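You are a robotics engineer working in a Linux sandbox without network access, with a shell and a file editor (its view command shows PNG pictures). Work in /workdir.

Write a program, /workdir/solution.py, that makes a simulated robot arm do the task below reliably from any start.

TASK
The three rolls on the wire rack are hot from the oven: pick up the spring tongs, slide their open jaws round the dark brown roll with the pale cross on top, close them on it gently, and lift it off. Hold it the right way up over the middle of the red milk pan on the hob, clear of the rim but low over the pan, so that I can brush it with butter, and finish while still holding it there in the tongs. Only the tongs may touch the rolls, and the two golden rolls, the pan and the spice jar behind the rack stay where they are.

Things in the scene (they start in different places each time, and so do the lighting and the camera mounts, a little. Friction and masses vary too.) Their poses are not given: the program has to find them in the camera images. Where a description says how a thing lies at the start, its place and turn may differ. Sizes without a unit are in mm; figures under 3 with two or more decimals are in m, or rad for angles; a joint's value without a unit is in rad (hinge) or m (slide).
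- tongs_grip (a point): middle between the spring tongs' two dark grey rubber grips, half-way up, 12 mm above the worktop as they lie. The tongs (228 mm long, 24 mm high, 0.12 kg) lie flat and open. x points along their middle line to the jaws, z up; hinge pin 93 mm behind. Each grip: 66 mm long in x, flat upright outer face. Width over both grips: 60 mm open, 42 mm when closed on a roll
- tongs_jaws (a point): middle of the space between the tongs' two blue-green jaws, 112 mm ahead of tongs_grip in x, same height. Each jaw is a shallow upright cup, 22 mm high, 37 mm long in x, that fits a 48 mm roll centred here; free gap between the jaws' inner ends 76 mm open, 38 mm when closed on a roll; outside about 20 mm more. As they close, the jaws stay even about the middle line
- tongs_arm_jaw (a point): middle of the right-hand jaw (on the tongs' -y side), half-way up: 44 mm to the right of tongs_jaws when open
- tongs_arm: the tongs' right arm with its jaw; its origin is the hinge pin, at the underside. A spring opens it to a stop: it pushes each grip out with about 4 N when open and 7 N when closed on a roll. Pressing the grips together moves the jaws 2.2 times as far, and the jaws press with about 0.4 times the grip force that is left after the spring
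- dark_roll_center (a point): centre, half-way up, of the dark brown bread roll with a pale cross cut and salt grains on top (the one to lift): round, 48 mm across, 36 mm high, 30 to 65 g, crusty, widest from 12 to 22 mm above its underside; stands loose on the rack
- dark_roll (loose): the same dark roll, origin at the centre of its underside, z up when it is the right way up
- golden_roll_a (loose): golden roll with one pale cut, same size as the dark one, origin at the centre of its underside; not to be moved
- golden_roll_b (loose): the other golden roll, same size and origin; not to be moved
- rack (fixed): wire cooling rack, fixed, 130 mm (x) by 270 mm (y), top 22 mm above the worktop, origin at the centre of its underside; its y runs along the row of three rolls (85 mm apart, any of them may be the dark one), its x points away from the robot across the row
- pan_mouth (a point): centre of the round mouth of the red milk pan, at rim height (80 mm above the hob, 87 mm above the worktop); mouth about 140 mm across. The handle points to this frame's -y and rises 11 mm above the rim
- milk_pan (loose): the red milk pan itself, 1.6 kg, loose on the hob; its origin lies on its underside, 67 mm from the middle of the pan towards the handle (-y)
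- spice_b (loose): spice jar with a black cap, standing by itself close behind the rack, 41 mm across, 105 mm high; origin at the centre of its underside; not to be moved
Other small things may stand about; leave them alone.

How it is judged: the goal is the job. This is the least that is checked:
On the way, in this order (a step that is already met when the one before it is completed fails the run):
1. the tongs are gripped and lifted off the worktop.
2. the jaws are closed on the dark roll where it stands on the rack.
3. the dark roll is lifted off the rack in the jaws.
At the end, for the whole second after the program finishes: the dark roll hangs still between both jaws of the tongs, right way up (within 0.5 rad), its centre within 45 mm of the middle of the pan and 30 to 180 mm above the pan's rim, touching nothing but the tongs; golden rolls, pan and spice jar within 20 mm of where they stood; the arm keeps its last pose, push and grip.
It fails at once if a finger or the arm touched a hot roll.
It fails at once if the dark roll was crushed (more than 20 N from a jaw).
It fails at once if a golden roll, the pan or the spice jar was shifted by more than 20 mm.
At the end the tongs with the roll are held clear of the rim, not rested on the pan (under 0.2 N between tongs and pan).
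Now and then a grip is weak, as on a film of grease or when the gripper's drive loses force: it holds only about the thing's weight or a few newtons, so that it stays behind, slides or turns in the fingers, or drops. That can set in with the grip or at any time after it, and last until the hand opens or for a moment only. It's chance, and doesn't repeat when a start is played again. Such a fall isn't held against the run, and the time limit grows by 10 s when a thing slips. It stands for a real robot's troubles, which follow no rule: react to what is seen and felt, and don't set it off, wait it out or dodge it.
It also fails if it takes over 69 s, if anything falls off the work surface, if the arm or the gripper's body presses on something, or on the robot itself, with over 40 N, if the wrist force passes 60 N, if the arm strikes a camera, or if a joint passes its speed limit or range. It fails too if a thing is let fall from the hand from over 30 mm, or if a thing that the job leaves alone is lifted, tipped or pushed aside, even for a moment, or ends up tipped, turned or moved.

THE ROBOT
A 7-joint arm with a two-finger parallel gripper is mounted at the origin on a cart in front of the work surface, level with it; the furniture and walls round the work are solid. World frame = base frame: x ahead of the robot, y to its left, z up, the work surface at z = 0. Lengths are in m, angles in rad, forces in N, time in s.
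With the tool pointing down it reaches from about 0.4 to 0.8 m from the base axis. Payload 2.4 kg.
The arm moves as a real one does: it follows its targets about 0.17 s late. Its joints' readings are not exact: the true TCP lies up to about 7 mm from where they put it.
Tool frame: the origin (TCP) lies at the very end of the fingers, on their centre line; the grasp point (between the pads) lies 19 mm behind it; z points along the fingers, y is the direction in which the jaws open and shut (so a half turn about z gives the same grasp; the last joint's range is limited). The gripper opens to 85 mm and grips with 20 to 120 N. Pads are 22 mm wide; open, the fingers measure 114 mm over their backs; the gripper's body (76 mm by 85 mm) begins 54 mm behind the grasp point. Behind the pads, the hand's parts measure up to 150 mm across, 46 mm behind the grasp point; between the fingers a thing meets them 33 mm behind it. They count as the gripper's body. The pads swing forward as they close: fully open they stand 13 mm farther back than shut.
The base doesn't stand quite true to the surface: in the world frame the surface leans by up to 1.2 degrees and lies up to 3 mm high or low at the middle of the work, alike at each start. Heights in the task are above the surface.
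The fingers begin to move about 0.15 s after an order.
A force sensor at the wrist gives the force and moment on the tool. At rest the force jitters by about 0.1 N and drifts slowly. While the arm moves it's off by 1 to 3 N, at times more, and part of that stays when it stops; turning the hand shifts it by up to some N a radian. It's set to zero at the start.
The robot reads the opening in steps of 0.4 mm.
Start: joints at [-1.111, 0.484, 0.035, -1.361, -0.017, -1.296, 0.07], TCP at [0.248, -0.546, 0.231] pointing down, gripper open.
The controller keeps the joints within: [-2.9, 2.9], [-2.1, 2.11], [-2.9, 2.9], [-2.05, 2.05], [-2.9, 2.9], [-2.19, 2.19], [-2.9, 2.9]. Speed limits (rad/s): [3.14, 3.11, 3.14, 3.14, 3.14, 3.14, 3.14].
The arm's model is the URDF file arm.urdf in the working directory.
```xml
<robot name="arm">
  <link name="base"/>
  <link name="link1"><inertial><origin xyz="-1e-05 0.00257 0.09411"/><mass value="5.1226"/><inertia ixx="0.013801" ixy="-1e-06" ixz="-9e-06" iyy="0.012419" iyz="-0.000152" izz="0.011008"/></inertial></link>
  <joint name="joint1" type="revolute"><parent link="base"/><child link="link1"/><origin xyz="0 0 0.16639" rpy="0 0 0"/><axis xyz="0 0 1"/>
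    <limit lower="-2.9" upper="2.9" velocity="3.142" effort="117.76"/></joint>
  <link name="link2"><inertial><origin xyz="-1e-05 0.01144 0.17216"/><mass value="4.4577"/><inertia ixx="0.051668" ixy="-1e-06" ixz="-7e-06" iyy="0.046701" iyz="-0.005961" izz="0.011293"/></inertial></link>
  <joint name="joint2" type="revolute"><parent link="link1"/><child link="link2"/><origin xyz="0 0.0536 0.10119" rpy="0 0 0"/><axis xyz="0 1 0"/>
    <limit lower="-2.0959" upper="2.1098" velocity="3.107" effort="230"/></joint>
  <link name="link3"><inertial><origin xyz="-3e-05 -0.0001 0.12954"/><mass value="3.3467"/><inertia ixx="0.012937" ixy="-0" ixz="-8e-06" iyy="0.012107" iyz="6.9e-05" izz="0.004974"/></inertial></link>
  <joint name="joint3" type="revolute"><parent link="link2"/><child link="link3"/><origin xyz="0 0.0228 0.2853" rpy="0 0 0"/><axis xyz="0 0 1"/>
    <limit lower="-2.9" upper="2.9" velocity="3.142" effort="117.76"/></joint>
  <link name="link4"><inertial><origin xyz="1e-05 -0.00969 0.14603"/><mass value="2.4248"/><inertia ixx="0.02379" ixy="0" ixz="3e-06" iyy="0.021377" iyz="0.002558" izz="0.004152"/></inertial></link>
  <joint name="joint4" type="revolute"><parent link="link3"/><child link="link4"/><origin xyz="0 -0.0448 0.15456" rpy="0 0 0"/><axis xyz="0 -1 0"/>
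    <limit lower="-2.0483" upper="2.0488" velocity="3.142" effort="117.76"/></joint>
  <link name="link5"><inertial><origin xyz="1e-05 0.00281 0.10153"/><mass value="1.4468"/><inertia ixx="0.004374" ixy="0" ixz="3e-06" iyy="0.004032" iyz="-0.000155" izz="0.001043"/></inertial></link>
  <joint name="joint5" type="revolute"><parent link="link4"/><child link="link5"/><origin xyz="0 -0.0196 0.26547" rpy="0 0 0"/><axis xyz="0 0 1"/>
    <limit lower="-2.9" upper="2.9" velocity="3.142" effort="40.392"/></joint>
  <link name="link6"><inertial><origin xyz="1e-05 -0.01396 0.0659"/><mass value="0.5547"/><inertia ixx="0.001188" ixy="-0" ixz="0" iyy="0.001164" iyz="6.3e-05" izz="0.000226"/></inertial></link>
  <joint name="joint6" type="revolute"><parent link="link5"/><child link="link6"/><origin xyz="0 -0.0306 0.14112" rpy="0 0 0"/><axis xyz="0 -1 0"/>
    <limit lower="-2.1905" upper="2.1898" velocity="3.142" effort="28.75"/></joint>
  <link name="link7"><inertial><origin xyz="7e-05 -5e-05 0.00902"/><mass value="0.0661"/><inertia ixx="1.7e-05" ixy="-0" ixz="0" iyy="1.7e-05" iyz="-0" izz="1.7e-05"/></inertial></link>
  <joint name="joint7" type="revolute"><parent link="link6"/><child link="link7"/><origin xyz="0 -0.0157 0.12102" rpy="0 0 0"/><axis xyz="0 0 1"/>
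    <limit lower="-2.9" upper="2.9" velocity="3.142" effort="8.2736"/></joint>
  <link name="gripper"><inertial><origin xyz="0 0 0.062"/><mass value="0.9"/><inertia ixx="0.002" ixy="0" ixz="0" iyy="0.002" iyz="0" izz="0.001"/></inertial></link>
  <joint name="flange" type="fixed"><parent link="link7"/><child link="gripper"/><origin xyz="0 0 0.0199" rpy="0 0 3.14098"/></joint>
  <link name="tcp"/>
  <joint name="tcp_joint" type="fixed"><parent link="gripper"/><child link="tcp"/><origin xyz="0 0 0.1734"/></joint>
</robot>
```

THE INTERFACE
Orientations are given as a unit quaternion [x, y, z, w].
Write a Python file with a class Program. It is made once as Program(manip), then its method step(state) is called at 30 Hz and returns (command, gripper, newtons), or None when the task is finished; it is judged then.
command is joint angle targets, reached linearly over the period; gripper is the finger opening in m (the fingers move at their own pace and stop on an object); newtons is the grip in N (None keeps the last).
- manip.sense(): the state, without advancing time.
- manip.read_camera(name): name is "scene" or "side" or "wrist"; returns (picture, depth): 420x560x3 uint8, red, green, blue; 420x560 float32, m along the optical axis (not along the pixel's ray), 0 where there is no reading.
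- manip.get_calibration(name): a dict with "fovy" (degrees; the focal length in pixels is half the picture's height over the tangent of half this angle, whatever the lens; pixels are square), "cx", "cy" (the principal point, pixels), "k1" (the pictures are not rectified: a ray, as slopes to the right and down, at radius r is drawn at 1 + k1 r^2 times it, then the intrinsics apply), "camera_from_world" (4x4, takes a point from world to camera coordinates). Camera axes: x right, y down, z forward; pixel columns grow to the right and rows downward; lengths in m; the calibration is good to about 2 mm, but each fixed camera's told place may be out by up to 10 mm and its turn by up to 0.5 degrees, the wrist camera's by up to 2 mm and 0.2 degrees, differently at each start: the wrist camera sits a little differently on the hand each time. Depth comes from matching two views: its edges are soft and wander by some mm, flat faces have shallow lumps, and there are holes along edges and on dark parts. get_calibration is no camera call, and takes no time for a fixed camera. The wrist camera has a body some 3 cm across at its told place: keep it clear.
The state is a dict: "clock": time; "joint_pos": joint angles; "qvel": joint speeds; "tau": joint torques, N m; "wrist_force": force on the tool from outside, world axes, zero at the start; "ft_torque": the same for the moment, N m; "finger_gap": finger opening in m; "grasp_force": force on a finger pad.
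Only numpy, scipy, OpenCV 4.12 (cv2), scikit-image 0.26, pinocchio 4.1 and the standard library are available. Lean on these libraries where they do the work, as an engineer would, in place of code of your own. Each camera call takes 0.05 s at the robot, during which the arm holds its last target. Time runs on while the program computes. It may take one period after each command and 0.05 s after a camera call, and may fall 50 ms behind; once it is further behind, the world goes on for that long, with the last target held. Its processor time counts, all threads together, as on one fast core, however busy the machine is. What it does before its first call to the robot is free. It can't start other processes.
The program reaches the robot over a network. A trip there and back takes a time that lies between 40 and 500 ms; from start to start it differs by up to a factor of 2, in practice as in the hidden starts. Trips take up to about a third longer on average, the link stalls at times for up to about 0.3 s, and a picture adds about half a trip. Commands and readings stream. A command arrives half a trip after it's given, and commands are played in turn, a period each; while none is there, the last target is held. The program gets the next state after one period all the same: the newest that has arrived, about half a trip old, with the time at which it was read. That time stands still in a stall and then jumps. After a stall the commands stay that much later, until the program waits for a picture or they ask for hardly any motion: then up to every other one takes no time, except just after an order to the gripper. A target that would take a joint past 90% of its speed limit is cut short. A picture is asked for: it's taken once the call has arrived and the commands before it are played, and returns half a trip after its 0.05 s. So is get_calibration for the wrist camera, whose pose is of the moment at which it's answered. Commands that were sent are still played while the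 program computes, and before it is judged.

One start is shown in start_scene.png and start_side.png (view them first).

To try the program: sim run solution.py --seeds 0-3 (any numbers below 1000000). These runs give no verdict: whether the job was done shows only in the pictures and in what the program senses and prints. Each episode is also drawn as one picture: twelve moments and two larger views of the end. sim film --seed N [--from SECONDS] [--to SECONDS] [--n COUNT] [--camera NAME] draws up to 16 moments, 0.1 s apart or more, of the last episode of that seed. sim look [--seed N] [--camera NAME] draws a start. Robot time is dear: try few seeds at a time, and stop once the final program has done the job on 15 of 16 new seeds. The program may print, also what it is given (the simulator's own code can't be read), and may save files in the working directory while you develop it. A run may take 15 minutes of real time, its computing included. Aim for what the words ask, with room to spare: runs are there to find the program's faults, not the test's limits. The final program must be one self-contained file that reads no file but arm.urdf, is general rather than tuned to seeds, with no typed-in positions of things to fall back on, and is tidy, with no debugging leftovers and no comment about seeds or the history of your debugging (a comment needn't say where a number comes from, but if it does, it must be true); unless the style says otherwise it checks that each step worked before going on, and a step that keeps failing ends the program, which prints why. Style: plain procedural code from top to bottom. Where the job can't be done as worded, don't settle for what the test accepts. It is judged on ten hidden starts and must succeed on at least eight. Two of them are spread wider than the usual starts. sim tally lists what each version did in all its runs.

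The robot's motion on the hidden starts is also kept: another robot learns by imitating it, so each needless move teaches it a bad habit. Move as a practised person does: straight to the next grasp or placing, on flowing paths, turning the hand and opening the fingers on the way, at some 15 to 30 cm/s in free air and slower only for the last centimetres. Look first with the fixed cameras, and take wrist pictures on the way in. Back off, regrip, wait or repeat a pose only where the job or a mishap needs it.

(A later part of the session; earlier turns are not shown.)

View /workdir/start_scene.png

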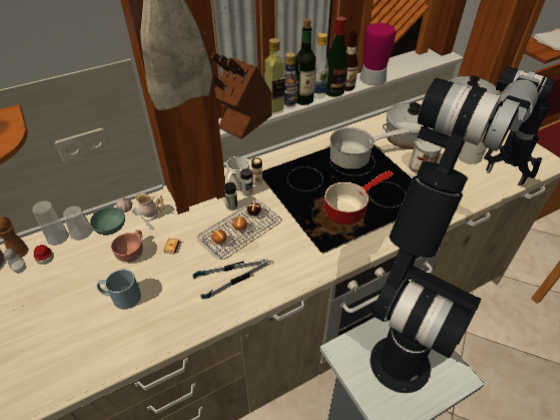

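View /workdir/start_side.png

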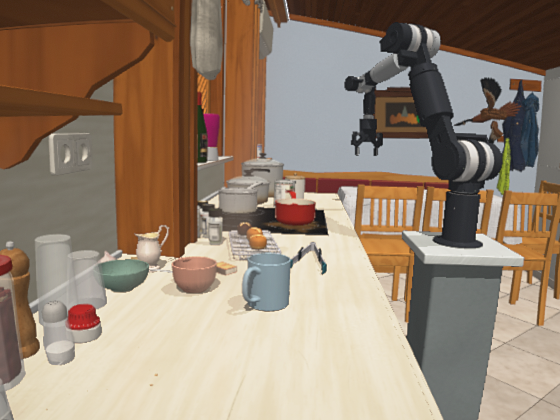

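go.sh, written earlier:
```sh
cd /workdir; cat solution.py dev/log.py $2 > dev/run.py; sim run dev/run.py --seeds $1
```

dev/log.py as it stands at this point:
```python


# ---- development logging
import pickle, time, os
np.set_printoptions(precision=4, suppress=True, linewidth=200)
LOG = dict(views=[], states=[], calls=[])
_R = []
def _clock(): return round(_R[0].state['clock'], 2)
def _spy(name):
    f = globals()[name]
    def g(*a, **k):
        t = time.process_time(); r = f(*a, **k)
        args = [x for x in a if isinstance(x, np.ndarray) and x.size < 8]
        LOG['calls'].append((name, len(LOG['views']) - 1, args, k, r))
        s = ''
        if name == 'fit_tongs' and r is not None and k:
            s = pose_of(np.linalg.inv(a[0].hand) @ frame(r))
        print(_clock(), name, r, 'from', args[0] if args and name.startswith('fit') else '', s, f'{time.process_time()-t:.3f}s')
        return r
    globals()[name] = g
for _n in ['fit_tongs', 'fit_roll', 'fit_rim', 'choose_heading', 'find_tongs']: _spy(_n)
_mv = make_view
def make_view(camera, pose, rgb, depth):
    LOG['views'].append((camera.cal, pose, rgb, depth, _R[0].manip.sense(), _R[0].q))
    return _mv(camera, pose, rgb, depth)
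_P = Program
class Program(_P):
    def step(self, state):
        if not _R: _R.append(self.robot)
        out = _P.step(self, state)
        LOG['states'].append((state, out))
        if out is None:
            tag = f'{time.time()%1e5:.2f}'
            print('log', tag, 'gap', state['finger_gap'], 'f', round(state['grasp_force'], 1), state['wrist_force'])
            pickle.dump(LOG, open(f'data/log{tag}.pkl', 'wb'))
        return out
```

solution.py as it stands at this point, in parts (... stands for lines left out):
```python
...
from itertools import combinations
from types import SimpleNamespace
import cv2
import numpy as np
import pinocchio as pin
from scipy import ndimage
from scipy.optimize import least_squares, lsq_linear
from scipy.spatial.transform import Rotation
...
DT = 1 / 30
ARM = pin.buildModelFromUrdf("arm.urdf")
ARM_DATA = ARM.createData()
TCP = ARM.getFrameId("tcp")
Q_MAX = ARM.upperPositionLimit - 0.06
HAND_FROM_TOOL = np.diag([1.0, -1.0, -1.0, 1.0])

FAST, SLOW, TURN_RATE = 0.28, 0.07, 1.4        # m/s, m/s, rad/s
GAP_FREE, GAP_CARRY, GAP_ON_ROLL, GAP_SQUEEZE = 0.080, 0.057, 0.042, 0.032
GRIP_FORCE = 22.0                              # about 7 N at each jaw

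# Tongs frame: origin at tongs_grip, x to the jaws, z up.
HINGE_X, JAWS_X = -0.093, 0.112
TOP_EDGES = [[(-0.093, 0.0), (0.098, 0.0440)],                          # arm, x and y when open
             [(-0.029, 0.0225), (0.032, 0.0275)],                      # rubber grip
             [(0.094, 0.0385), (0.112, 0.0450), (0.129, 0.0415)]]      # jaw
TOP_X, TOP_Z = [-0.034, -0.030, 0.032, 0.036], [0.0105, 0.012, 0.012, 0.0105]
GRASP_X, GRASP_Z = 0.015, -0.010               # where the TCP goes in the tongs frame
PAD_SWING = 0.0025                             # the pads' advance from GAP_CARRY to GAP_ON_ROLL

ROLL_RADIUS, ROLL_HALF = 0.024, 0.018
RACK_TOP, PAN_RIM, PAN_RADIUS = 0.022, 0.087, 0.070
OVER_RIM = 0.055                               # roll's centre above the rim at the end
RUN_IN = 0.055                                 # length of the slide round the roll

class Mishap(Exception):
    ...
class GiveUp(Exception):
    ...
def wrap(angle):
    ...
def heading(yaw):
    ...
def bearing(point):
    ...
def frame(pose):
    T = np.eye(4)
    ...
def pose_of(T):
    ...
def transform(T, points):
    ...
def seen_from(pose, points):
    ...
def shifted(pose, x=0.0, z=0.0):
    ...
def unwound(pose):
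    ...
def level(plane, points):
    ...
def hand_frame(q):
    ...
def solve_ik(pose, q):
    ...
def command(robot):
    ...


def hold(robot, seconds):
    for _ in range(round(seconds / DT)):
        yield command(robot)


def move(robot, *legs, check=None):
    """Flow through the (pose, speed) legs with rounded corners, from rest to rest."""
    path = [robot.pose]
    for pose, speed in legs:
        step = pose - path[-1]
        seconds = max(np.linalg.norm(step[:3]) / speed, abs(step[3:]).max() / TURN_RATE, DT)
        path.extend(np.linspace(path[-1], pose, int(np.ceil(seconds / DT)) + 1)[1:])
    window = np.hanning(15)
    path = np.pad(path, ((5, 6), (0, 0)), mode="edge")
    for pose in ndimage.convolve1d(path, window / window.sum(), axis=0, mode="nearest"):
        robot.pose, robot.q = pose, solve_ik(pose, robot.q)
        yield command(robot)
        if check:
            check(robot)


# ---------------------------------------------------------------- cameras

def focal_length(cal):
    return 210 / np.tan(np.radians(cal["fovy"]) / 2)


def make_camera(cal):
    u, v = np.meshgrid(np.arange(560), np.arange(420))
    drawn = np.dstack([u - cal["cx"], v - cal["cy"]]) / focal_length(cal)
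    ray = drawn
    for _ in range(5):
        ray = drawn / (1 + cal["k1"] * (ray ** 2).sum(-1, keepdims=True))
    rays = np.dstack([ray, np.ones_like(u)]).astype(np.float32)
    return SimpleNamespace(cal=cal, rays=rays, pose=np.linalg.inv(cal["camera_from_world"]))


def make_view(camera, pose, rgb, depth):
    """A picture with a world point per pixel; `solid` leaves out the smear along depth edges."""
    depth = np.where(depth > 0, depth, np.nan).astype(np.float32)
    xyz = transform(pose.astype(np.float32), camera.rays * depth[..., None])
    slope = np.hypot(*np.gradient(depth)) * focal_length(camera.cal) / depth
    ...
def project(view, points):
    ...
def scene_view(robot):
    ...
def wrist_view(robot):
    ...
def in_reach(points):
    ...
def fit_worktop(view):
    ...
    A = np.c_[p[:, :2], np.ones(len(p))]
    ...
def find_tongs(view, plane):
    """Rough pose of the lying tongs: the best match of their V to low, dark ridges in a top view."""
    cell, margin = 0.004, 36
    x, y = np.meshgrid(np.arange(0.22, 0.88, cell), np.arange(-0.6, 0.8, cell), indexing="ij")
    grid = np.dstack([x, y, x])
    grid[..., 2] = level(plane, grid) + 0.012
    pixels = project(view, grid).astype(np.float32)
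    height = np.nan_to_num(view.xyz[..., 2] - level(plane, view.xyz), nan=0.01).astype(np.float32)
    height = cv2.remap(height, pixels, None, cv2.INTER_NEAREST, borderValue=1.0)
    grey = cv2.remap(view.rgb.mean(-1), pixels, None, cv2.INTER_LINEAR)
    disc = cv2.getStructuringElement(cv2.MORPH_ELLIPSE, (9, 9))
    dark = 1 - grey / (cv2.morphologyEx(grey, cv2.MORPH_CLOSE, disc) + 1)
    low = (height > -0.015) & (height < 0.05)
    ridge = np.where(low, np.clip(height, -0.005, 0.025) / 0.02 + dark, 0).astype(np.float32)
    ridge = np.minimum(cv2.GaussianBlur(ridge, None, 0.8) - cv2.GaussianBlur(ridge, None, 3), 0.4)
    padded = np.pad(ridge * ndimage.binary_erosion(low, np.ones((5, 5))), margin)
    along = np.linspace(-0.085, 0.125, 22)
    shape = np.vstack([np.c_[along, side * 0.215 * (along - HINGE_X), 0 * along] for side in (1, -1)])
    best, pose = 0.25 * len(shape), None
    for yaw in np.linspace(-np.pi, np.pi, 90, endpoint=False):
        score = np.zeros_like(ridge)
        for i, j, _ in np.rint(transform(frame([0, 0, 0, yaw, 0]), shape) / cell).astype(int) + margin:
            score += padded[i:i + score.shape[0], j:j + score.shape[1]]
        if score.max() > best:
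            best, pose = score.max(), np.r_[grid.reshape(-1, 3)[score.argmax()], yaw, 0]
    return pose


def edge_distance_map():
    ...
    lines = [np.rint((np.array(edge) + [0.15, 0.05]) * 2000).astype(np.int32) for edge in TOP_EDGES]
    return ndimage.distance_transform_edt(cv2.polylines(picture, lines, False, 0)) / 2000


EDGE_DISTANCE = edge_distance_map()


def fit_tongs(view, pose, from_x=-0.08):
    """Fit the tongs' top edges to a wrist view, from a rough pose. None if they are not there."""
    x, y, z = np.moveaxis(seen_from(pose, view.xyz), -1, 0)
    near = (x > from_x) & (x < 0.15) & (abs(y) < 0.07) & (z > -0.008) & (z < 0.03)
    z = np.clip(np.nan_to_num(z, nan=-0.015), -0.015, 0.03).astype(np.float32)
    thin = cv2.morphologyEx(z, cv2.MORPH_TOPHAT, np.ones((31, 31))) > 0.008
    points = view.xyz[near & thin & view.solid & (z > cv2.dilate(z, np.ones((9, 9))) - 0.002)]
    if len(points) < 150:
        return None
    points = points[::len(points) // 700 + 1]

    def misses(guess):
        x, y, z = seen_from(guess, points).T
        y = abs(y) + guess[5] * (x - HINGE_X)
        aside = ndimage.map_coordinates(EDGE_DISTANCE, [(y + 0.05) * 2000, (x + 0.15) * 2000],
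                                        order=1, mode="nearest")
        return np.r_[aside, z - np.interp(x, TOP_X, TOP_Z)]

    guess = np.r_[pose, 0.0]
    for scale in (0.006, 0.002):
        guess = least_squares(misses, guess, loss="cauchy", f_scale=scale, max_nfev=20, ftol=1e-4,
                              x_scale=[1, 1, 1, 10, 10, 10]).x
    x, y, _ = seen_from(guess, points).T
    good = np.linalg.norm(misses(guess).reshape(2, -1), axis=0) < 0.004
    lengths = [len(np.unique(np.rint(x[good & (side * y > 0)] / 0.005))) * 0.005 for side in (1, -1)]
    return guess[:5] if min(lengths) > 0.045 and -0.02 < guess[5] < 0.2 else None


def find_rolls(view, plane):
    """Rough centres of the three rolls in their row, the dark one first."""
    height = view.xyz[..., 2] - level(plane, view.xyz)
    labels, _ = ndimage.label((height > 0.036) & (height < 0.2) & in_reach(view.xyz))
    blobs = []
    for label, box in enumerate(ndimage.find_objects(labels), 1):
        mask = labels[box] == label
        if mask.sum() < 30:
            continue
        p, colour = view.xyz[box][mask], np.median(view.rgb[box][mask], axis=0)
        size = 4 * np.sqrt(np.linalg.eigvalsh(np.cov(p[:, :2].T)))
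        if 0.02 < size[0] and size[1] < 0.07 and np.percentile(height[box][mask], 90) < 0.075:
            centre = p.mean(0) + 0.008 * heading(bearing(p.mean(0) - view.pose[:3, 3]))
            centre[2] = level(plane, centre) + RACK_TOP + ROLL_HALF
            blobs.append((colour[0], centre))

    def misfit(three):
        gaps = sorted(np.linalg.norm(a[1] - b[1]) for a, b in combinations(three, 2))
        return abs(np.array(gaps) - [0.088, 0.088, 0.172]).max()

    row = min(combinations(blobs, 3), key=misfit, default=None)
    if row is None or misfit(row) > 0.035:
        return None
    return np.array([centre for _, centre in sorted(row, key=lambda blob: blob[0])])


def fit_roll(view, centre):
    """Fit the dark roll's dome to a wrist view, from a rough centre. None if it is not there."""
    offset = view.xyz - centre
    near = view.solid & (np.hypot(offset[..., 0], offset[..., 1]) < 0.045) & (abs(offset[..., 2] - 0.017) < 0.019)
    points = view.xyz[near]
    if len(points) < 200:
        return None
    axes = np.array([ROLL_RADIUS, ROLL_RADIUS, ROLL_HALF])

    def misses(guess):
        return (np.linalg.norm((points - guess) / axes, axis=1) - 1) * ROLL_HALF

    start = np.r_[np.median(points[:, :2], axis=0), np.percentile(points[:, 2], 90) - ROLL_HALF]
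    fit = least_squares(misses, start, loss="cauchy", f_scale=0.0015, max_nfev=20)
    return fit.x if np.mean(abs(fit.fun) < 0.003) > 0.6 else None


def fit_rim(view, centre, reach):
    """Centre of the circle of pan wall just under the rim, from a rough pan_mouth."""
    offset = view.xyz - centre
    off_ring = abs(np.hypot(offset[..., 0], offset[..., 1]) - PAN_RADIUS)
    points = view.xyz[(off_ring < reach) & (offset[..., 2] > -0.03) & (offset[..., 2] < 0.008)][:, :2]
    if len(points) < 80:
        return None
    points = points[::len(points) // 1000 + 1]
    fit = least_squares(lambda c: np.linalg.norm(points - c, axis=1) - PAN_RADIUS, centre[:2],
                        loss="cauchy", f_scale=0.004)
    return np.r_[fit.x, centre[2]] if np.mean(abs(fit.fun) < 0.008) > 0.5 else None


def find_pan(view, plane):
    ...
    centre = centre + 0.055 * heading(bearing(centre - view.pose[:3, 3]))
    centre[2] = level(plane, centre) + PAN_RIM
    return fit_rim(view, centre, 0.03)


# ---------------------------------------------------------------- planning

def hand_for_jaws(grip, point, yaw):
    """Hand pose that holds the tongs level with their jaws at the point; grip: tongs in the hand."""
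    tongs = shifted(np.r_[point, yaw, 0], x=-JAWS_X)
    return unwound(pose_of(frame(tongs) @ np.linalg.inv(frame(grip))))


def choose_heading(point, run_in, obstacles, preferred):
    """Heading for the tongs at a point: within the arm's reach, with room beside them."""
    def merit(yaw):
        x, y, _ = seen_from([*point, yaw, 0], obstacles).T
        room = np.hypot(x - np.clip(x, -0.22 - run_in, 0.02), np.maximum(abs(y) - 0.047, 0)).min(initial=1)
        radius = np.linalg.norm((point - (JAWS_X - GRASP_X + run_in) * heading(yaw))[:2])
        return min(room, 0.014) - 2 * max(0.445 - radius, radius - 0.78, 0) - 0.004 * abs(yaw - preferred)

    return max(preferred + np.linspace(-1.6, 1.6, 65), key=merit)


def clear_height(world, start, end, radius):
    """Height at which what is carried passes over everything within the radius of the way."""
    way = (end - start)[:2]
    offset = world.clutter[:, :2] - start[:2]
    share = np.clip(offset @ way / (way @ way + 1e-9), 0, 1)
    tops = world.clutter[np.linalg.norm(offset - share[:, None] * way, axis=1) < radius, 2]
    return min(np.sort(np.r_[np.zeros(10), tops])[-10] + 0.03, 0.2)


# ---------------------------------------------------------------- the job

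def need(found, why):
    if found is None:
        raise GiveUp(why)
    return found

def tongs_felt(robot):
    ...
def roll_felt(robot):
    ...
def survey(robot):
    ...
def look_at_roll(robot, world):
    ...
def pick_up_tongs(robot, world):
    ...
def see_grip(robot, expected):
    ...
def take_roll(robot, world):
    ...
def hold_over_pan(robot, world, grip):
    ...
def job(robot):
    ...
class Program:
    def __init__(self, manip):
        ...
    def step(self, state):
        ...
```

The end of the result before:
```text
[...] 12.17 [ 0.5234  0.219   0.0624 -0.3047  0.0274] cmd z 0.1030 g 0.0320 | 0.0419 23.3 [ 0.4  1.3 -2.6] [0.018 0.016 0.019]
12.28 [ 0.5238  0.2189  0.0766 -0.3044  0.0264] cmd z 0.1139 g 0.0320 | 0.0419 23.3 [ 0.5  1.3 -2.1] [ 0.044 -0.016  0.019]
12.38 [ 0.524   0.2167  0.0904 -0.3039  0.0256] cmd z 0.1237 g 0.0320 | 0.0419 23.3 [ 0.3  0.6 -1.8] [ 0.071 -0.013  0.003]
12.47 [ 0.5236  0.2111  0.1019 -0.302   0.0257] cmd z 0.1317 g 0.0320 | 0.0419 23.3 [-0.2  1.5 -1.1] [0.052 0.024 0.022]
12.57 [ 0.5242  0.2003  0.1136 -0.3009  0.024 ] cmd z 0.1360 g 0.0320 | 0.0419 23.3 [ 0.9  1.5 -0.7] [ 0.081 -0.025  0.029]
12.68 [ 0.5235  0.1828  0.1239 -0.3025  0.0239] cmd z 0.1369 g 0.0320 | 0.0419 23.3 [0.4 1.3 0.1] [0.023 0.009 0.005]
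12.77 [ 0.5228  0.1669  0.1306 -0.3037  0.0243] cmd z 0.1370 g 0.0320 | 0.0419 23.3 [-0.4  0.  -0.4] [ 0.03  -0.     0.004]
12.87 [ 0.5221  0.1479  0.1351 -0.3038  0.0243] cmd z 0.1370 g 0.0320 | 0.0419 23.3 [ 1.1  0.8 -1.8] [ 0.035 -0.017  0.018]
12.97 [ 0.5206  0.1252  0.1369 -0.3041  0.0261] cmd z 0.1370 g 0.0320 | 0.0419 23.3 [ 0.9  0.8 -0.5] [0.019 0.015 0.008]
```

```bash
cd /workdir; cat > dev/ed2.py <<'E'
s=open('solution.py').read()
def rep(a,b):
    global s
    assert s.count(a)==1,a
    s=s.replace(a,b)
def between(a,b,new):
    global s
    i=s.index(a);j=s.index(b,i) if b else len(s)
    s=s[:i]+new+s[j:]
rep("GAP_FREE, GAP_CARRY, GAP_ON_ROLL, GAP_SQUEEZE = 0.080, 0.057, 0.042, 0.032","GAP_FREE, GAP_CARRY, GAP_SQUEEZE = 0.080, 0.057, 0.032")
rep("GRIP_FORCE = 22.0                              # about 7 N at each jaw\n","GRIP_FORCE = 22.0                              # about 7 N at each jaw\nBUMP_FORCE = 14.0\nTRIES = 4\n")
rep("# the pads' advance from GAP_CARRY to GAP_ON_ROLL","# the pads' advance as the jaws close on a roll")
rep('''def move(robot, *legs, check=None):
    """Flow through the (pose, speed) legs with rounded corners, from rest to rest."""
''','''def move(robot, *legs, check=None):
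    """Flow through the (pose, speed) legs with rounded corners. False if a bump cut it short."""
    force = robot.state["wrist_force"]
''')
rep('''            check(robot)
''','''            check(robot)
        if np.linalg.norm(robot.state["wrist_force"] - force) > BUMP_FORCE:
            robot.q = robot.state["joint_pos"]
            robot.pose = pose_near(robot, hand_frame(robot.q))
            return False
    return True


def pose_near(robot, T):
    """The pose of a frame, with the yaw that is nearest to the hand's."""
    pose = pose_of(T)
    pose[3] = robot.pose[3] + wrap(pose[3] - robot.pose[3])
    return pose


def go(robot, *legs, check=None):
    """A move that should meet nothing."""
    if not (yield from move(robot, *legs, check=check)):
        raise Mishap("the hand bumped into something")


def at_height(pose, z):
    return np.r_[pose[:2], z, pose[3:]]
''')
rep("    best, pose = 0.25 * len(shape), None","    best, pose = 0.2 * len(shape), None")
between("def fit_tongs","def find_rolls",'''def match_tongs(view, pose, closing, from_x):
    """Fit the tongs' top edges from a rough pose. Returns the length of arm matched, and the pose."""
    x, y, z = np.moveaxis(seen_from(pose, view.xyz), -1, 0)
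    near = (x > from_x) & (x < 0.15) & (abs(y) < 0.07) & (z > -0.004) & (z < 0.026)
    z = np.clip(np.nan_to_num(z, nan=-0.015), -0.015, 0.03).astype(np.float32)
    thin = cv2.morphologyEx(z, cv2.MORPH_TOPHAT, np.ones((31, 31))) > 0.008
    points = view.xyz[near & thin & view.solid & (z > cv2.dilate(z, np.ones((9, 9))) - 0.002)]
    if len(points) < 150:
        return 0.0, pose
    points = points[::len(points) // 700 + 1]

    def misses(guess):
        x, y, z = seen_from(guess, points).T
        y = abs(y) + guess[5] * (x - HINGE_X)
        aside = ndimage.map_coordinates(EDGE_DISTANCE, [(y + 0.05) * 2000, (x + 0.15) * 2000],
                                        order=1, mode="nearest")
        return np.r_[aside, z - np.interp(x, TOP_X, TOP_Z)]

    guess = np.r_[pose, closing]
    for scale in (0.005, 0.002):
        guess = least_squares(misses, guess, loss="cauchy", f_scale=scale, max_nfev=20, ftol=1e-4,
                              x_scale=[1, 1, 1, 10, 10, 10]).x
    x, y, _ = seen_from(guess, points).T
    good = np.linalg.norm(misses(guess).reshape(2, -1), axis=0) < 0.003
    length = min(0.005 * len(np.unique(np.rint(x[good & (side * y > 0)] / 0.005))) for side in (1, -1))
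    return length if abs(guess[5] - closing) < 0.04 else 0.0, guess[:5]


def fit_tongs(view, starts, closing=0.0, from_x=-0.08):
    """Pose of the tongs in a wrist view, from the best of some rough poses. None if they are not there."""
    in_view = 0.12 - from_x
    best, found = 0.55 * in_view, None
    for start in starts:
        length, pose = match_tongs(view, start, closing, from_x)
        if length > best:
            best, found = length, pose
        if best > 0.85 * in_view:
            break
    return found


def pivoted(pose, x, angle):
    """The pose pitched about the point x on its own x axis."""
    return pose_of(frame(pose) @ frame([x, 0, 0, 0, angle]) @ frame([-x, 0, 0, 0, 0]))


def roll_blobs(view, plane, above):
    """Rough centre and colour of each thing of a roll's size that stands higher than `above`."""
    height = view.xyz[..., 2] - level(plane, view.xyz)
    labels, _ = ndimage.label((height > above) & (height < 0.12) & in_reach(view.xyz))
    blobs = []
    for label, box in enumerate(ndimage.find_objects(labels), 1):
        mask = labels[box] == label
        if mask.sum() < 30:
            continue
        p, top = view.xyz[box][mask], np.percentile(height[box][mask], 90)
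        size = 4 * np.sqrt(np.linalg.eigvalsh(np.cov(p[:, :2].T)))
        if 0.02 < size[0] and size[1] < 0.07 and top < 0.075:
            centre = p.mean(0) + 0.008 * heading(bearing(p.mean(0) - view.pose[:3, 3]))
            centre[2] = level(plane, centre) + top - ROLL_HALF
            blobs.append((centre, np.median(view.rgb[box][mask], axis=0)))
    return blobs


''')
between("def find_rolls","def fit_roll",'''def find_rolls(view, plane):
    """Rough centres of the three rolls in their row on the rack, the dark one first."""
    def misfit(three):
        gaps = sorted(np.linalg.norm((a[0] - b[0])[:2]) for a, b in combinations(three, 2))
        return abs(np.array(gaps) - [0.088, 0.088, 0.172]).max()

    row = min(combinations(roll_blobs(view, plane, 0.036), 3), key=misfit, default=None)
    if row is None or misfit(row) > 0.035:
        return None
    centres = np.array([centre for centre, _ in sorted(row, key=lambda blob: blob[1][0])])
    centres[:, 2] = level(plane, centres) + RACK_TOP + ROLL_HALF
    return centres


''')
rep('''def fit_rim(''','''def cross_on_top(view, centre):
    offset = view.xyz - centre
    crown = (np.hypot(offset[..., 0], offset[..., 1]) < 0.018) & (offset[..., 2] > 0)
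    red, green, _ = cv2.blur(view.rgb, (3, 3))[crown].T
    paleness = green / (red + 1)
    crust, cut = np.percentile(paleness, [15, 85])
    return cut - crust > 0.05 and np.linalg.norm(offset[crown][paleness > (crust + cut) / 2, :2].mean(0)) < 0.007


def fit_rim(''')
between("def choose_heading","def clear_height",'''def choose_heading(point, run_in, obstacles, preferred):
    """Heading for the tongs at a point: within the arm's reach, with room beside them and the hand."""
    def room(yaw):
        x, y, z = seen_from([*point, yaw, 0], obstacles).T
        half_width = np.where(z > 0.035, 0.075, 0.047)
        return np.hypot(x - np.clip(x, -0.215 - run_in, 0.02), np.maximum(abs(y) - half_width, 0)).min(initial=1)

    def merit(yaw):
        radius = np.linalg.norm((point - (JAWS_X - GRASP_X + run_in) * heading(yaw))[:2])
        out_of_reach = max(0.445 - radius, radius - 0.78, 0)
        return min(room(yaw), 0.013) - 0.5 * out_of_reach - 0.007 * abs(yaw - preferred)

    headings = [yaw for yaw in preferred + np.linspace(-1.8, 1.8, 73) if room(yaw) > 0]
    return max(headings, key=merit, default=None)


''')
between("# ---------------------------------------------------------------- the job","class Program",'''# ---------------------------------------------------------------- checks

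def need(found, why):
    if found is None:
        raise GiveUp(why)
    return found


def tongs_felt(robot):
    if robot.state["grasp_force"] > 0.5:
        robot.last_felt = robot.state
    elif robot.state["clock"] - robot.last_felt["clock"] > 0.15:
        raise Mishap("the tongs have left the fingers")


def jaws_on_roll(robot):
    return robot.gap == GAP_SQUEEZE and 0.036 < robot.state["finger_gap"] < 0.049


def roll_felt(robot):
    tongs_felt(robot)
    if not jaws_on_roll(robot):
        raise Mishap("the jaws are not closed on the roll")


def see_grip(robot):
    """Measure how the tongs lie in the hand. Returns the view and how far the jaws have slipped."""
    view = yield from wrist_view(robot)
    expected = pose_of(view.hand @ frame(robot.grip))
    starts = (pivoted(expected, GRASP_X, angle) for angle in (0, 0.2, 0.4, -0.2, 0.6))
    tongs = fit_tongs(view, starts, closing=(0.0605 - robot.state["finger_gap"]) / 0.2, from_x=0.035)
    if tongs is None:
        raise Mishap("the tongs have turned away in the fingers")
    before, robot.grip = robot.grip, pose_of(np.linalg.inv(view.hand) @ frame(tongs))
    return view, np.linalg.norm(jaws_of(robot.grip) - jaws_of(before))


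def see_roll_in_jaws(robot, view):
    jaws = transform(view.hand, jaws_of(robot.grip))
    roll = fit_roll(view, jaws)
    if roll is None or np.linalg.norm(roll - jaws) > 0.012:
        raise Mishap("the roll is not seated in the jaws")
    return roll


# ---------------------------------------------------------------- the steps

def survey(robot):
    """Find everything with the fixed camera."""
    view = scene_view(robot)
    plane = fit_worktop(view)
    rolls = need(find_rolls(view, plane), "the three rolls are not to be seen")
    height = view.xyz[..., 2] - level(plane, view.xyz)
    clutter = view.xyz[(height > 0.035) & (height < 0.17) & in_reach(view.xyz)]
    return SimpleNamespace(
        plane=plane, roll=rolls[0], golden=rolls[1:], clutter=clutter, roll_disturbed=False,
        tongs=need(find_tongs(view, plane), "the tongs are not to be seen"),
        pan=need(find_pan(view, plane), "the red pan is not to be seen"))


def look_at_roll(robot, world):
    """Measure the roll from above on the way to the tongs, and choose the side to take it from."""
    radial = bearing(world.roll)
    yaw = np.clip(0.3 * robot.pose[3] + 0.7 * unwound(world.tongs)[3], radial - 1.7, radial + 1.7)
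    spot = at_height(world.roll - 0.035 * heading(yaw) - 0.05 * heading(radial), 0.185)
    yield from go(robot, (np.r_[spot, yaw, 0], FAST))
    view = yield from wrist_view(robot)
    world.roll = need(fit_roll(view, world.roll), "the dark roll is not to be seen from above")
    if world.roll_disturbed and not cross_on_top(view, world.roll):
        raise GiveUp("the dark roll no longer lies the right way up")
    world.roll_disturbed = False
    close = view.xyz[::2, ::2][view.solid[::2, ::2]]
    close = close[(close[:, 2] > world.roll[2] - 0.010) & (close[:, 2] < 0.13)]
    obstacles = np.vstack([beyond(close, world.roll, 0.035, 0.3), beyond(world.clutter, world.roll, 0.14, 0.35)])
    obstacles = obstacles[abs(seen_from(world.tongs, obstacles) - [0.015, 0, 0]).max(1, where=[1, 0, 0] > np.zeros(3), initial=0) > -1]
    world.heading = need(choose_heading(world.roll, RUN_IN, obstacles, 0.5 * radial),
                         "there is no room to get the jaws round the dark roll")


def correct_survey(world, shift):
    """Take the fixed camera's error, as the wrist camera found it at the roll, out of all it saw."""
    world.golden, world.pan, world.clutter = world.golden + shift, world.pan + shift, world.clutter + shift
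    world.tongs[:3] += shift
    world.plane[2] += shift[2]


def pick_up_tongs(robot, world):
    hover = unwound(shifted(np.r_[world.tongs[:4], 0], x=GRASP_X + 0.008, z=0.085))
    hover[2] = max(hover[2], clear_height(world, hover, hover, 0.08) - 0.015)
    yield from go(robot, (hover, FAST))
    view = yield from wrist_view(robot)
    flat = np.r_[world.tongs[:2], level(fit_worktop(view), world.tongs) + 0.012, world.tongs[3], 0]
    starts = (flat, pivoted(flat, HINGE_X, -0.12), pivoted(flat, JAWS_X, 0.12), shifted(flat, z=RACK_TOP))
    tongs = fit_tongs(view, starts)
    if tongs is None:
        raise Mishap("the tongs are not where they were seen")
    grasp = pose_near(robot, frame(tongs) @ frame([GRASP_X, 0, GRASP_Z, 0, 0]))
    grasp[4] = 0.0
    x, y, _ = seen_from(grasp, np.vstack([world.roll, world.golden])).T
    if np.any((abs(x) < 0.045) & (abs(y) < 0.09)):
        raise GiveUp("the tongs lie too close to a hot roll for the fingers")
    world.tongs, robot.grip = tongs, pose_of(np.linalg.inv(frame(grasp)) @ frame(tongs))
    if world.tongs_place is None:
        world.tongs_place = tongs
    yield from go(robot, (shifted(grasp, z=0.03), 0.16), (grasp, SLOW))
    robot.gap = GAP_CARRY
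    for _ in range(45):
        yield command(robot)
        if robot.state["grasp_force"] > 1 and robot.state["finger_gap"] < GAP_CARRY + 0.003:
            robot.last_felt = robot.state
            return
    raise Mishap("the fingers did not close on the tongs")


def close_jaws_on_roll(robot, world):
    aim = world.roll + [0, 0, PAD_SWING]
    ready = shifted(hand_for_jaws(robot.grip, aim, world.heading), x=-RUN_IN, z=0.012)
    top = max(clear_height(world, robot.pose, ready, 0.15), ready[2] + 0.02)
    yield from go(robot, (shifted(robot.pose, z=0.015), 0.1), (at_height(robot.pose, top), 0.2),
                  (at_height(shifted(ready, x=-0.01), top), FAST), (ready, 0.15), check=tongs_felt)
    _, slip = yield from see_grip(robot)
    if slip > 0.009:
        raise Mishap("the tongs have slid in the fingers")
    world.roll_disturbed = True
    world.roll_grasp = hand_for_jaws(robot.grip, aim, world.heading)
    yield from go(robot, (shifted(world.roll_grasp, x=-0.035), SLOW), (world.roll_grasp, SLOW), check=tongs_felt)
    for gap in np.linspace(GAP_CARRY, GAP_SQUEEZE, 22):
        robot.gap = gap
        yield command(robot)
        tongs_felt(robot)
    for _ in range(30):
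        if robot.state["grasp_force"] > 0.7 * GRIP_FORCE:
            break
        yield command(robot)
    roll_felt(robot)
    robot.grip = shifted(robot.grip, z=-PAD_SWING)


def lift_roll(robot):
    yield from go(robot, (shifted(robot.pose, z=0.03), SLOW), check=roll_felt)
    view, slip = yield from see_grip(robot)
    if slip > 0.008:
        raise Mishap("the tongs gave way in the fingers under the roll")
    see_roll_in_jaws(robot, view)


def hold_over_pan(robot, world):
    aim = world.pan + [0, 0, OVER_RIM]
    yaw = choose_heading(aim, 0, np.empty((0, 3)), bearing(aim))
    goal = hand_for_jaws(robot.grip, aim, yaw)
    yield from go(robot, (shifted(robot.pose, z=0.03), 0.15), (at_height(robot.pose, goal[2] + 0.01), 0.2),
                  (goal, 0.24), check=roll_felt)
    slips = 0
    for _ in range(4):
        view, slip = yield from see_grip(robot)
        slips += slip > 0.004
        if slips > 1 or abs(robot.grip[4]) > 0.35 or robot.grip[2] < -0.003:
            raise Mishap("the tongs keep slipping in the fingers")
        roll = see_roll_in_jaws(robot, view)
        mouth = fit_rim(view, world.pan, 0.03)
        aim = (world.pan if mouth is None else mouth) + [0, 0, OVER_RIM]
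        if slip <= 0.004 and np.linalg.norm(roll - aim) < 0.015:
            yield command(robot)
            roll_felt(robot)
            return
        yield from go(robot, (hand_for_jaws(robot.grip, aim, yaw), 0.1), check=roll_felt)
    raise GiveUp("the roll does not settle over the middle of the pan")


# ---------------------------------------------------------------- after a mishap

def set_down(robot, world, pose):
    """Carry what is in the hand, high enough for drooping tongs, and lower it until it stands."""
    legs = []
    if np.linalg.norm((pose - robot.pose)[:2]) > 0.02:
        top = max(clear_height(world, robot.pose, pose, 0.15) + 0.05, robot.pose[2])
        legs = [(at_height(robot.pose, top), 0.15), (at_height(pose, top), FAST), (shifted(pose, z=0.05), 0.15)]
    yield from move(robot, *legs, (pose, 0.05), check=tongs_felt)
    yield from hold(robot, 0.2)


def free_hand(robot, world):
    """Put back whatever is still held. Returns where the roll, and the tongs if they fell, left the hand."""
    yield from hold(robot, 0.3)
    lost_at = robot.pose
    if robot.gap < GAP_FREE:
        try:
            tongs_felt(robot)
            if jaws_on_roll(robot):
                yield from set_down(robot, world, world.roll_grasp)
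                lost_at = robot.pose
            robot.gap = GAP_CARRY
            yield from hold(robot, 0.5)
            place = unwound(shifted(np.r_[world.tongs_place[:4], 0], x=GRASP_X, z=GRASP_Z + 0.001))
            yield from set_down(robot, world, place)
            world.tongs = world.tongs_place.copy()
        except Mishap:
            world.tongs = None
        robot.gap = GAP_FREE
        yield from hold(robot, 0.5)
    else:
        world.tongs = None
    return lost_at


def search(robot, over, finder):
    """Look down on a pose from ever higher, and last with the fixed camera, until finder finds its thing."""
    for height in (0.19, 0.3):
        pose = unwound(np.r_[over[:2], height, over[3], 0])
        yield from move(robot, (at_height(robot.pose, max(robot.pose[2], 0.14)), 0.2), (pose, FAST))
        found = finder((yield from wrist_view(robot)))
        if found is not None:
            return found
    return finder(scene_view(robot))


def find_loose_roll(view, world):
    for centre, (red, _, blue) in roll_blobs(view, world.plane, 0.028):
        golden = np.linalg.norm((world.golden - centre)[:, :2], axis=1).min() < 0.03
        in_pan = np.linalg.norm((world.pan - centre)[:2]) < PAN_RADIUS
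        if red > 1.15 * blue and not golden and not in_pan and np.linalg.norm(centre - world.roll) < 0.6:
            roll = fit_roll(view, centre)
            if roll is not None:
                return roll
    return None


def start_over(robot, world):
    """Empty the hand, which gives a fresh grip, and find again what has moved."""
    lost_at = yield from free_hand(robot, world)
    if world.tongs is None:
        fell_at = pose_of(hand_frame(robot.last_felt["joint_pos"])) if robot.last_felt else robot.pose
        world.roll_disturbed |= np.linalg.norm((shifted(fell_at, x=JAWS_X)[:2] - world.roll[:2])) < 0.1
        tongs = yield from search(robot, fell_at, lambda view: find_tongs(view, world.plane))
        world.tongs = need(tongs, "the fallen tongs are not to be found lying flat")
    if world.roll_disturbed:
        roll = yield from search(robot, shifted(lost_at, x=0.06), lambda view: find_loose_roll(view, world))
        world.roll = need(roll, "the dark roll is not to be found where the tongs can get at it")
        yield from look_at_roll(robot, world)


# ---------------------------------------------------------------- the job

def job(robot):
    robot.q = robot.state["joint_pos"]
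    robot.pose = pose_of(hand_frame(robot.q))
    robot.gap, robot.last_felt = GAP_FREE, None
    robot.scene = make_camera(robot.manip.get_calibration("scene"))
    robot.wrist = make_camera(robot.manip.get_calibration("wrist"))
    robot.mount = np.linalg.inv(hand_frame(robot.q)) @ robot.wrist.pose
    try:
        world = survey(robot)
        rough = world.roll
        yield from look_at_roll(robot, world)
        correct_survey(world, world.roll - rough)
        for tries_left in reversed(range(TRIES)):
            try:
                yield from pick_up_tongs(robot, world)
                yield from close_jaws_on_roll(robot, world)
                yield from lift_roll(robot)
                yield from hold_over_pan(robot, world)
                print("Holding the dark roll over the pan.")
                return
            except Mishap as mishap:
                if not tries_left:
                    raise
                print(f"Starting over: {mishap}.")
            yield from start_over(robot, world)
    except (Mishap, GiveUp) as trouble:
        print(f"Stopped: {trouble}.")


''')
between("    obstacles = obstacles[abs(","    world.heading = need","""    x, y, _ = seen_from(world.tongs, obstacles).T
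    obstacles = obstacles[(abs(x - 0.015) > 0.125) | (abs(y) > 0.02 + 0.2 * (x - HINGE_X)) | (obstacles[:, 2] > 0.06)]
""")
rep("clutter=clutter, roll_disturbed=False,","clutter=clutter, roll_disturbed=False, tongs_place=None,")
rep('''def hand_for_jaws(''','''def beyond(points, centre, inner, outer):
    """The points that lie between two distances from the centre, seen from above."""
    distance = np.linalg.norm((points - centre)[:, :2], axis=1)
    return points[(distance > inner) & (distance < outer)]


def jaws_of(tongs):
    return transform(frame(tongs), np.array([JAWS_X, 0, 0]))


def hand_for_jaws(''')
open('solution.py','w').write(s)
l=open('dev/log.py').read()
l=l.replace("LOG['calls'].append((name, len(LOG['views']) - 1, args, k, r))","LOG['calls'].append((name, len(LOG['views']) - 1, args, k, r))").replace("'find_tongs']","'find_tongs', 'cross_on_top']")
l=l.replace("s = pose_of(np.linalg.inv(a[0].hand) @ frame(r))","g_ = pose_of(np.linalg.inv(a[0].hand) @ frame(r)); s = f'grip {g_} slip {jaws_of(g_)-jaws_of(_R[0].grip)}'")
l=l.replace("_mv = make_view","""_mt = match_tongs
def match_tongs(*a):
    r = _mt(*a); print(f'   len {r[0]:.3f}', end=' '); return r
_mv = make_view""")
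open('dev/log.py','w').write(l)
E
python dev/ed2.py; sh dev/go.sh 7-10 | grep -v drawn
```

```text
seed 7: ran (38.77 s, 0.61 s of it while the program computed)
  peaks (forces smoothed over 0.04 s; joint_speed as a share of its limit): {'wrist_N': 7.4, 'joint_speed': 0.17}
  printed:
    0.0 find_tongs [0.42   0.376  0.009  0.3491 0.    ] from   0.072s
    0.0 fit_rim [ 0.5657 -0.3198  0.0753] from [ 0.566  -0.3136  0.0753]  0.009s
    3.73 fit_roll [0.6698 0.1246 0.0463] from [0.6584 0.123  0.0333]  0.008s
    3.73 choose_heading 0.24234536145270746 from   0.012s
       len 0.215 5.69 fit_tongs [ 0.4441  0.382   0.0187  0.327  -0.0139] from   0.033s
       len 0.090 10.22 fit_tongs [ 0.5098  0.0859  0.0589  0.2477 -0.0377] from  grip [-0.0128  0.0005  0.0074  0.0046 -0.051 ] slip [0.0022 0.001  0.0017] 0.020s
       len 0.025    len 0.000    len 0.000    len 0.000    len 0.000 13.68 fit_tongs None from   0.143s
    Starting over: the tongs have turned away in the fingers.
    23.14 fit_roll [0.6701 0.1232 0.0457] from [0.6668 0.1183 0.0447]  0.009s
    24.16 fit_roll [0.6689 0.1239 0.0455] from [0.6701 0.1232 0.0457]  0.015s
    24.16 cross_on_top True from   0.004s
    24.16 choose_heading 0.29093216742311273 from   0.016s
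       len 0.210 26.13 fit_tongs [ 0.4453  0.3819  0.0181  0.3317 -0.0194] from   0.015s
       len 0.090 30.67 fit_tongs [ 0.5098  0.077   0.0585  0.2941 -0.0368] from  grip [-0.0141  0.0003  0.0076  0.0023 -0.0558] slip [0.001  0.0006 0.002 ] 0.028s
       len 0.000    len 0.070    len 0.000    len 0.000    len 0.000 33.91 fit_tongs [0.5624 0.0908 0.0768 0.3062 0.0398] from  grip [-0.0136 -0.0008  0.0067  0.0175 -0.0159] slip [ 0.0007  0.0006 -0.0029] 0.120s
    33.91 fit_roll [0.668  0.1229 0.0753] from [0.6691 0.1246 0.0723]  0.016s
    33.91 choose_heading -0.5038849091093724 from   0.004s
       len 0.000    len 0.060    len 0.025    len 0.000    len 0.000 36.92 fit_tongs [ 0.4778 -0.2622  0.1434 -0.509   0.0008] from  grip [-0.0151 -0.0004  0.0067  0.0119 -0.0149] slip [-0.0015 -0.0002 -0.0002] 0.147s
    36.92 fit_roll [ 0.5751 -0.3178  0.1464] from [ 0.5756 -0.3168  0.1433]  0.020s
    36.92 fit_rim [ 0.5796 -0.3216  0.0883] from [ 0.5771 -0.3182  0.0883]  0.008s
    Holding the dark roll over the pan.
    log 26321.25 gap 0.04186 f 24.1 [-0.1068  0.2226 -1.6607]
seed 8: ran (18.97 s, 0.33 s of it while the program computed)
  peaks (forces smoothed over 0.04 s; joint_speed as a share of its limit): {'wrist_N': 8.38, 'joint_speed': 0.43}
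  printed:
    0.0 find_tongs [0.476  0.236  0.0166 2.0246 0.    ] from   0.063s
    0.0 fit_rim [ 0.6142 -0.2015  0.0903] from [ 0.6128 -0.1989  0.0903]  0.008s
    3.9 fit_roll [0.5908 0.2648 0.0484] from [0.5974 0.2613 0.0453]  0.008s
    3.9 choose_heading -0.2438352839754158 from   0.016s
       len 0.210 5.51 fit_tongs [ 0.465   0.251   0.0172  2.0573 -0.005 ] from   0.020s
       len 0.085 10.48 fit_tongs [ 0.4321  0.3053  0.0612 -0.2491 -0.0404] from  grip [-0.012   0.001   0.0079 -0.0048 -0.0454] slip [0.0029 0.0005 0.0025] 0.028s
       len 0.000    len 0.075 13.8 fit_tongs [ 0.4808  0.2916  0.0786 -0.2352  0.0284] from  grip [-0.013   0.0005  0.006   0.0038 -0.0172] slip [-0.0009  0.0005 -0.0026] 0.039s
    13.8 fit_roll [0.5889 0.265  0.0772] from [0.5897 0.2655 0.0755]  0.024s
    13.8 choose_heading -0.31500636761968503 from   0.007s
       len 0.015    len 0.065    len 0.020    len 0.000    len 0.000 17.16 fit_tongs [ 0.5005 -0.1622  0.1494 -0.3203  0.0119] from  grip [-0.0132  0.0009  0.0067 -0.0011 -0.0054] slip [-0.0002 -0.0002 -0.0006] 0.143s
    17.16 fit_roll [ 0.6063 -0.1978  0.1504] from [ 0.6068 -0.1974  0.148 ]  0.020s
    17.16 fit_rim [ 0.6067 -0.1965  0.0934] from [ 0.6075 -0.198   0.0934]  0.008s
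    Holding the dark roll over the pan.
    log 26302.14 gap 0.041496 f 24.5 [ 0.486   0.1954 -1.5403]
seed 9: ran (18.0 s, 0.42 s of it while the program computed)
  peaks (forces smoothed over 0.04 s; joint_speed as a share of its limit): {'wrist_N': 7.14, 'joint_speed': 0.32}
  printed:
    0.0 find_tongs [0.464  0.348  0.0128 1.885  0.    ] from   0.068s
    0.0 fit_rim [ 0.565  -0.1453  0.0805] from [ 0.5602 -0.1447  0.0805]  0.012s
    3.68 fit_roll [0.678  0.1474 0.0482] from [0.6743 0.1554 0.0381]  0.012s
    3.68 choose_heading -0.08674935162625014 from   0.016s
       len 0.220 5.51 fit_tongs [ 0.467   0.3546  0.0198  1.8973 -0.0148] from   0.028s
       len 0.090 10.29 fit_tongs [ 0.515   0.1611  0.0604 -0.0917 -0.0333] from  grip [-0.0115 -0.0006  0.0072 -0.005  -0.0485] slip [ 0.0035 -0.0011  0.0012] 0.024s
       len 0.020    len 0.070    len 0.000    len 0.000    len 0.000 13.49 fit_tongs [ 0.5671  0.1574  0.0789 -0.0962  0.0325] from  grip [-0.0106 -0.0001  0.0058 -0.0144 -0.0163] slip [ 0.001  -0.0006 -0.0025] 0.139s
    13.49 fit_roll [0.676  0.1464 0.0768] from [0.6786 0.1467 0.0753]  0.020s
    13.49 choose_heading -0.26330853413060945 from   0.008s
       len 0.000    len 0.065    len 0.020    len 0.000    len 0.000 16.19 fit_tongs [ 0.4626 -0.1248  0.1458 -0.2514  0.0005] from  grip [-0.0084 -0.0009  0.0058 -0.0027 -0.016 ] slip [0.0022 0.0006 0.    ] 0.127s
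    16.19 fit_roll [ 0.5665 -0.1526  0.1472] from [ 0.5711 -0.1527  0.1457]  0.020s
    16.19 fit_rim [ 0.5677 -0.1526  0.0906] from [ 0.5686 -0.1533  0.0906]  0.008s
    Holding the dark roll over the pan.
    log 26302.54 gap 0.04186 f 23.7 [-0.2051  0.2723 -1.6382]
seed 10: ran (18.42 s, 0.43 s of it while the program computed)
  peaks (forces smoothed over 0.04 s; joint_speed as a share of its limit): {'wrist_N': 7.46, 'joint_speed': 0.5}
  printed:
    0.0 find_tongs [ 0.424   0.348   0.0197 -0.9774  0.    ] from   0.070s
    0.0 fit_rim [ 0.5331 -0.2006  0.0875] from [ 0.5302 -0.2085  0.0875]  0.012s
    4.13 fit_roll [0.6585 0.226  0.0464] from [0.654  0.2297 0.0469]  0.008s
    4.13 choose_heading 0.11886968857172214 from   0.016s
       len 0.195 5.66 fit_tongs [ 0.4315  0.3382  0.0158 -0.9497  0.0048] from   0.030s
       len 0.085 10.03 fit_tongs [ 0.4952  0.2078  0.0602  0.1233 -0.0314] from  grip [-0.0122  0.0011  0.0087  0.0042 -0.0262] slip [0.0027 0.0015 0.002 ] 0.027s
       len 0.000    len 0.070    len 0.000    len 0.020    len 0.000 13.44 fit_tongs [0.5481 0.2133 0.0775 0.1116 0.0373] from  grip [-0.0112  0.0016  0.0077 -0.0031  0.0109] slip [ 0.001  -0.0003 -0.0026] 0.136s
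    13.44 fit_roll [0.6576 0.2257 0.0752] from [0.6593 0.2258 0.0734]  0.024s
    13.44 choose_heading -0.363139955138933 from   0.004s
       len 0.000    len 0.065    len 0.020    len 0.000    len 0.000 16.61 fit_tongs [ 0.4336 -0.1644  0.1421 -0.3561 -0.0012] from  grip [-0.0103  0.0013  0.0075  0.004   0.0095] slip [0.0009 0.0005 0.    ] 0.119s
    16.61 fit_roll [ 0.5362 -0.203   0.144 ] from [ 0.5386 -0.2034  0.1423]  0.024s
    16.61 fit_rim [ 0.5409 -0.2079  0.087 ] from [ 0.5376 -0.2043  0.087 ]  0.008s
    Holding the dark roll over the pan.
    log 26296.40 gap 0.041496 f 25.1 [-0.041  -0.358  -1.2839]
4 run
```

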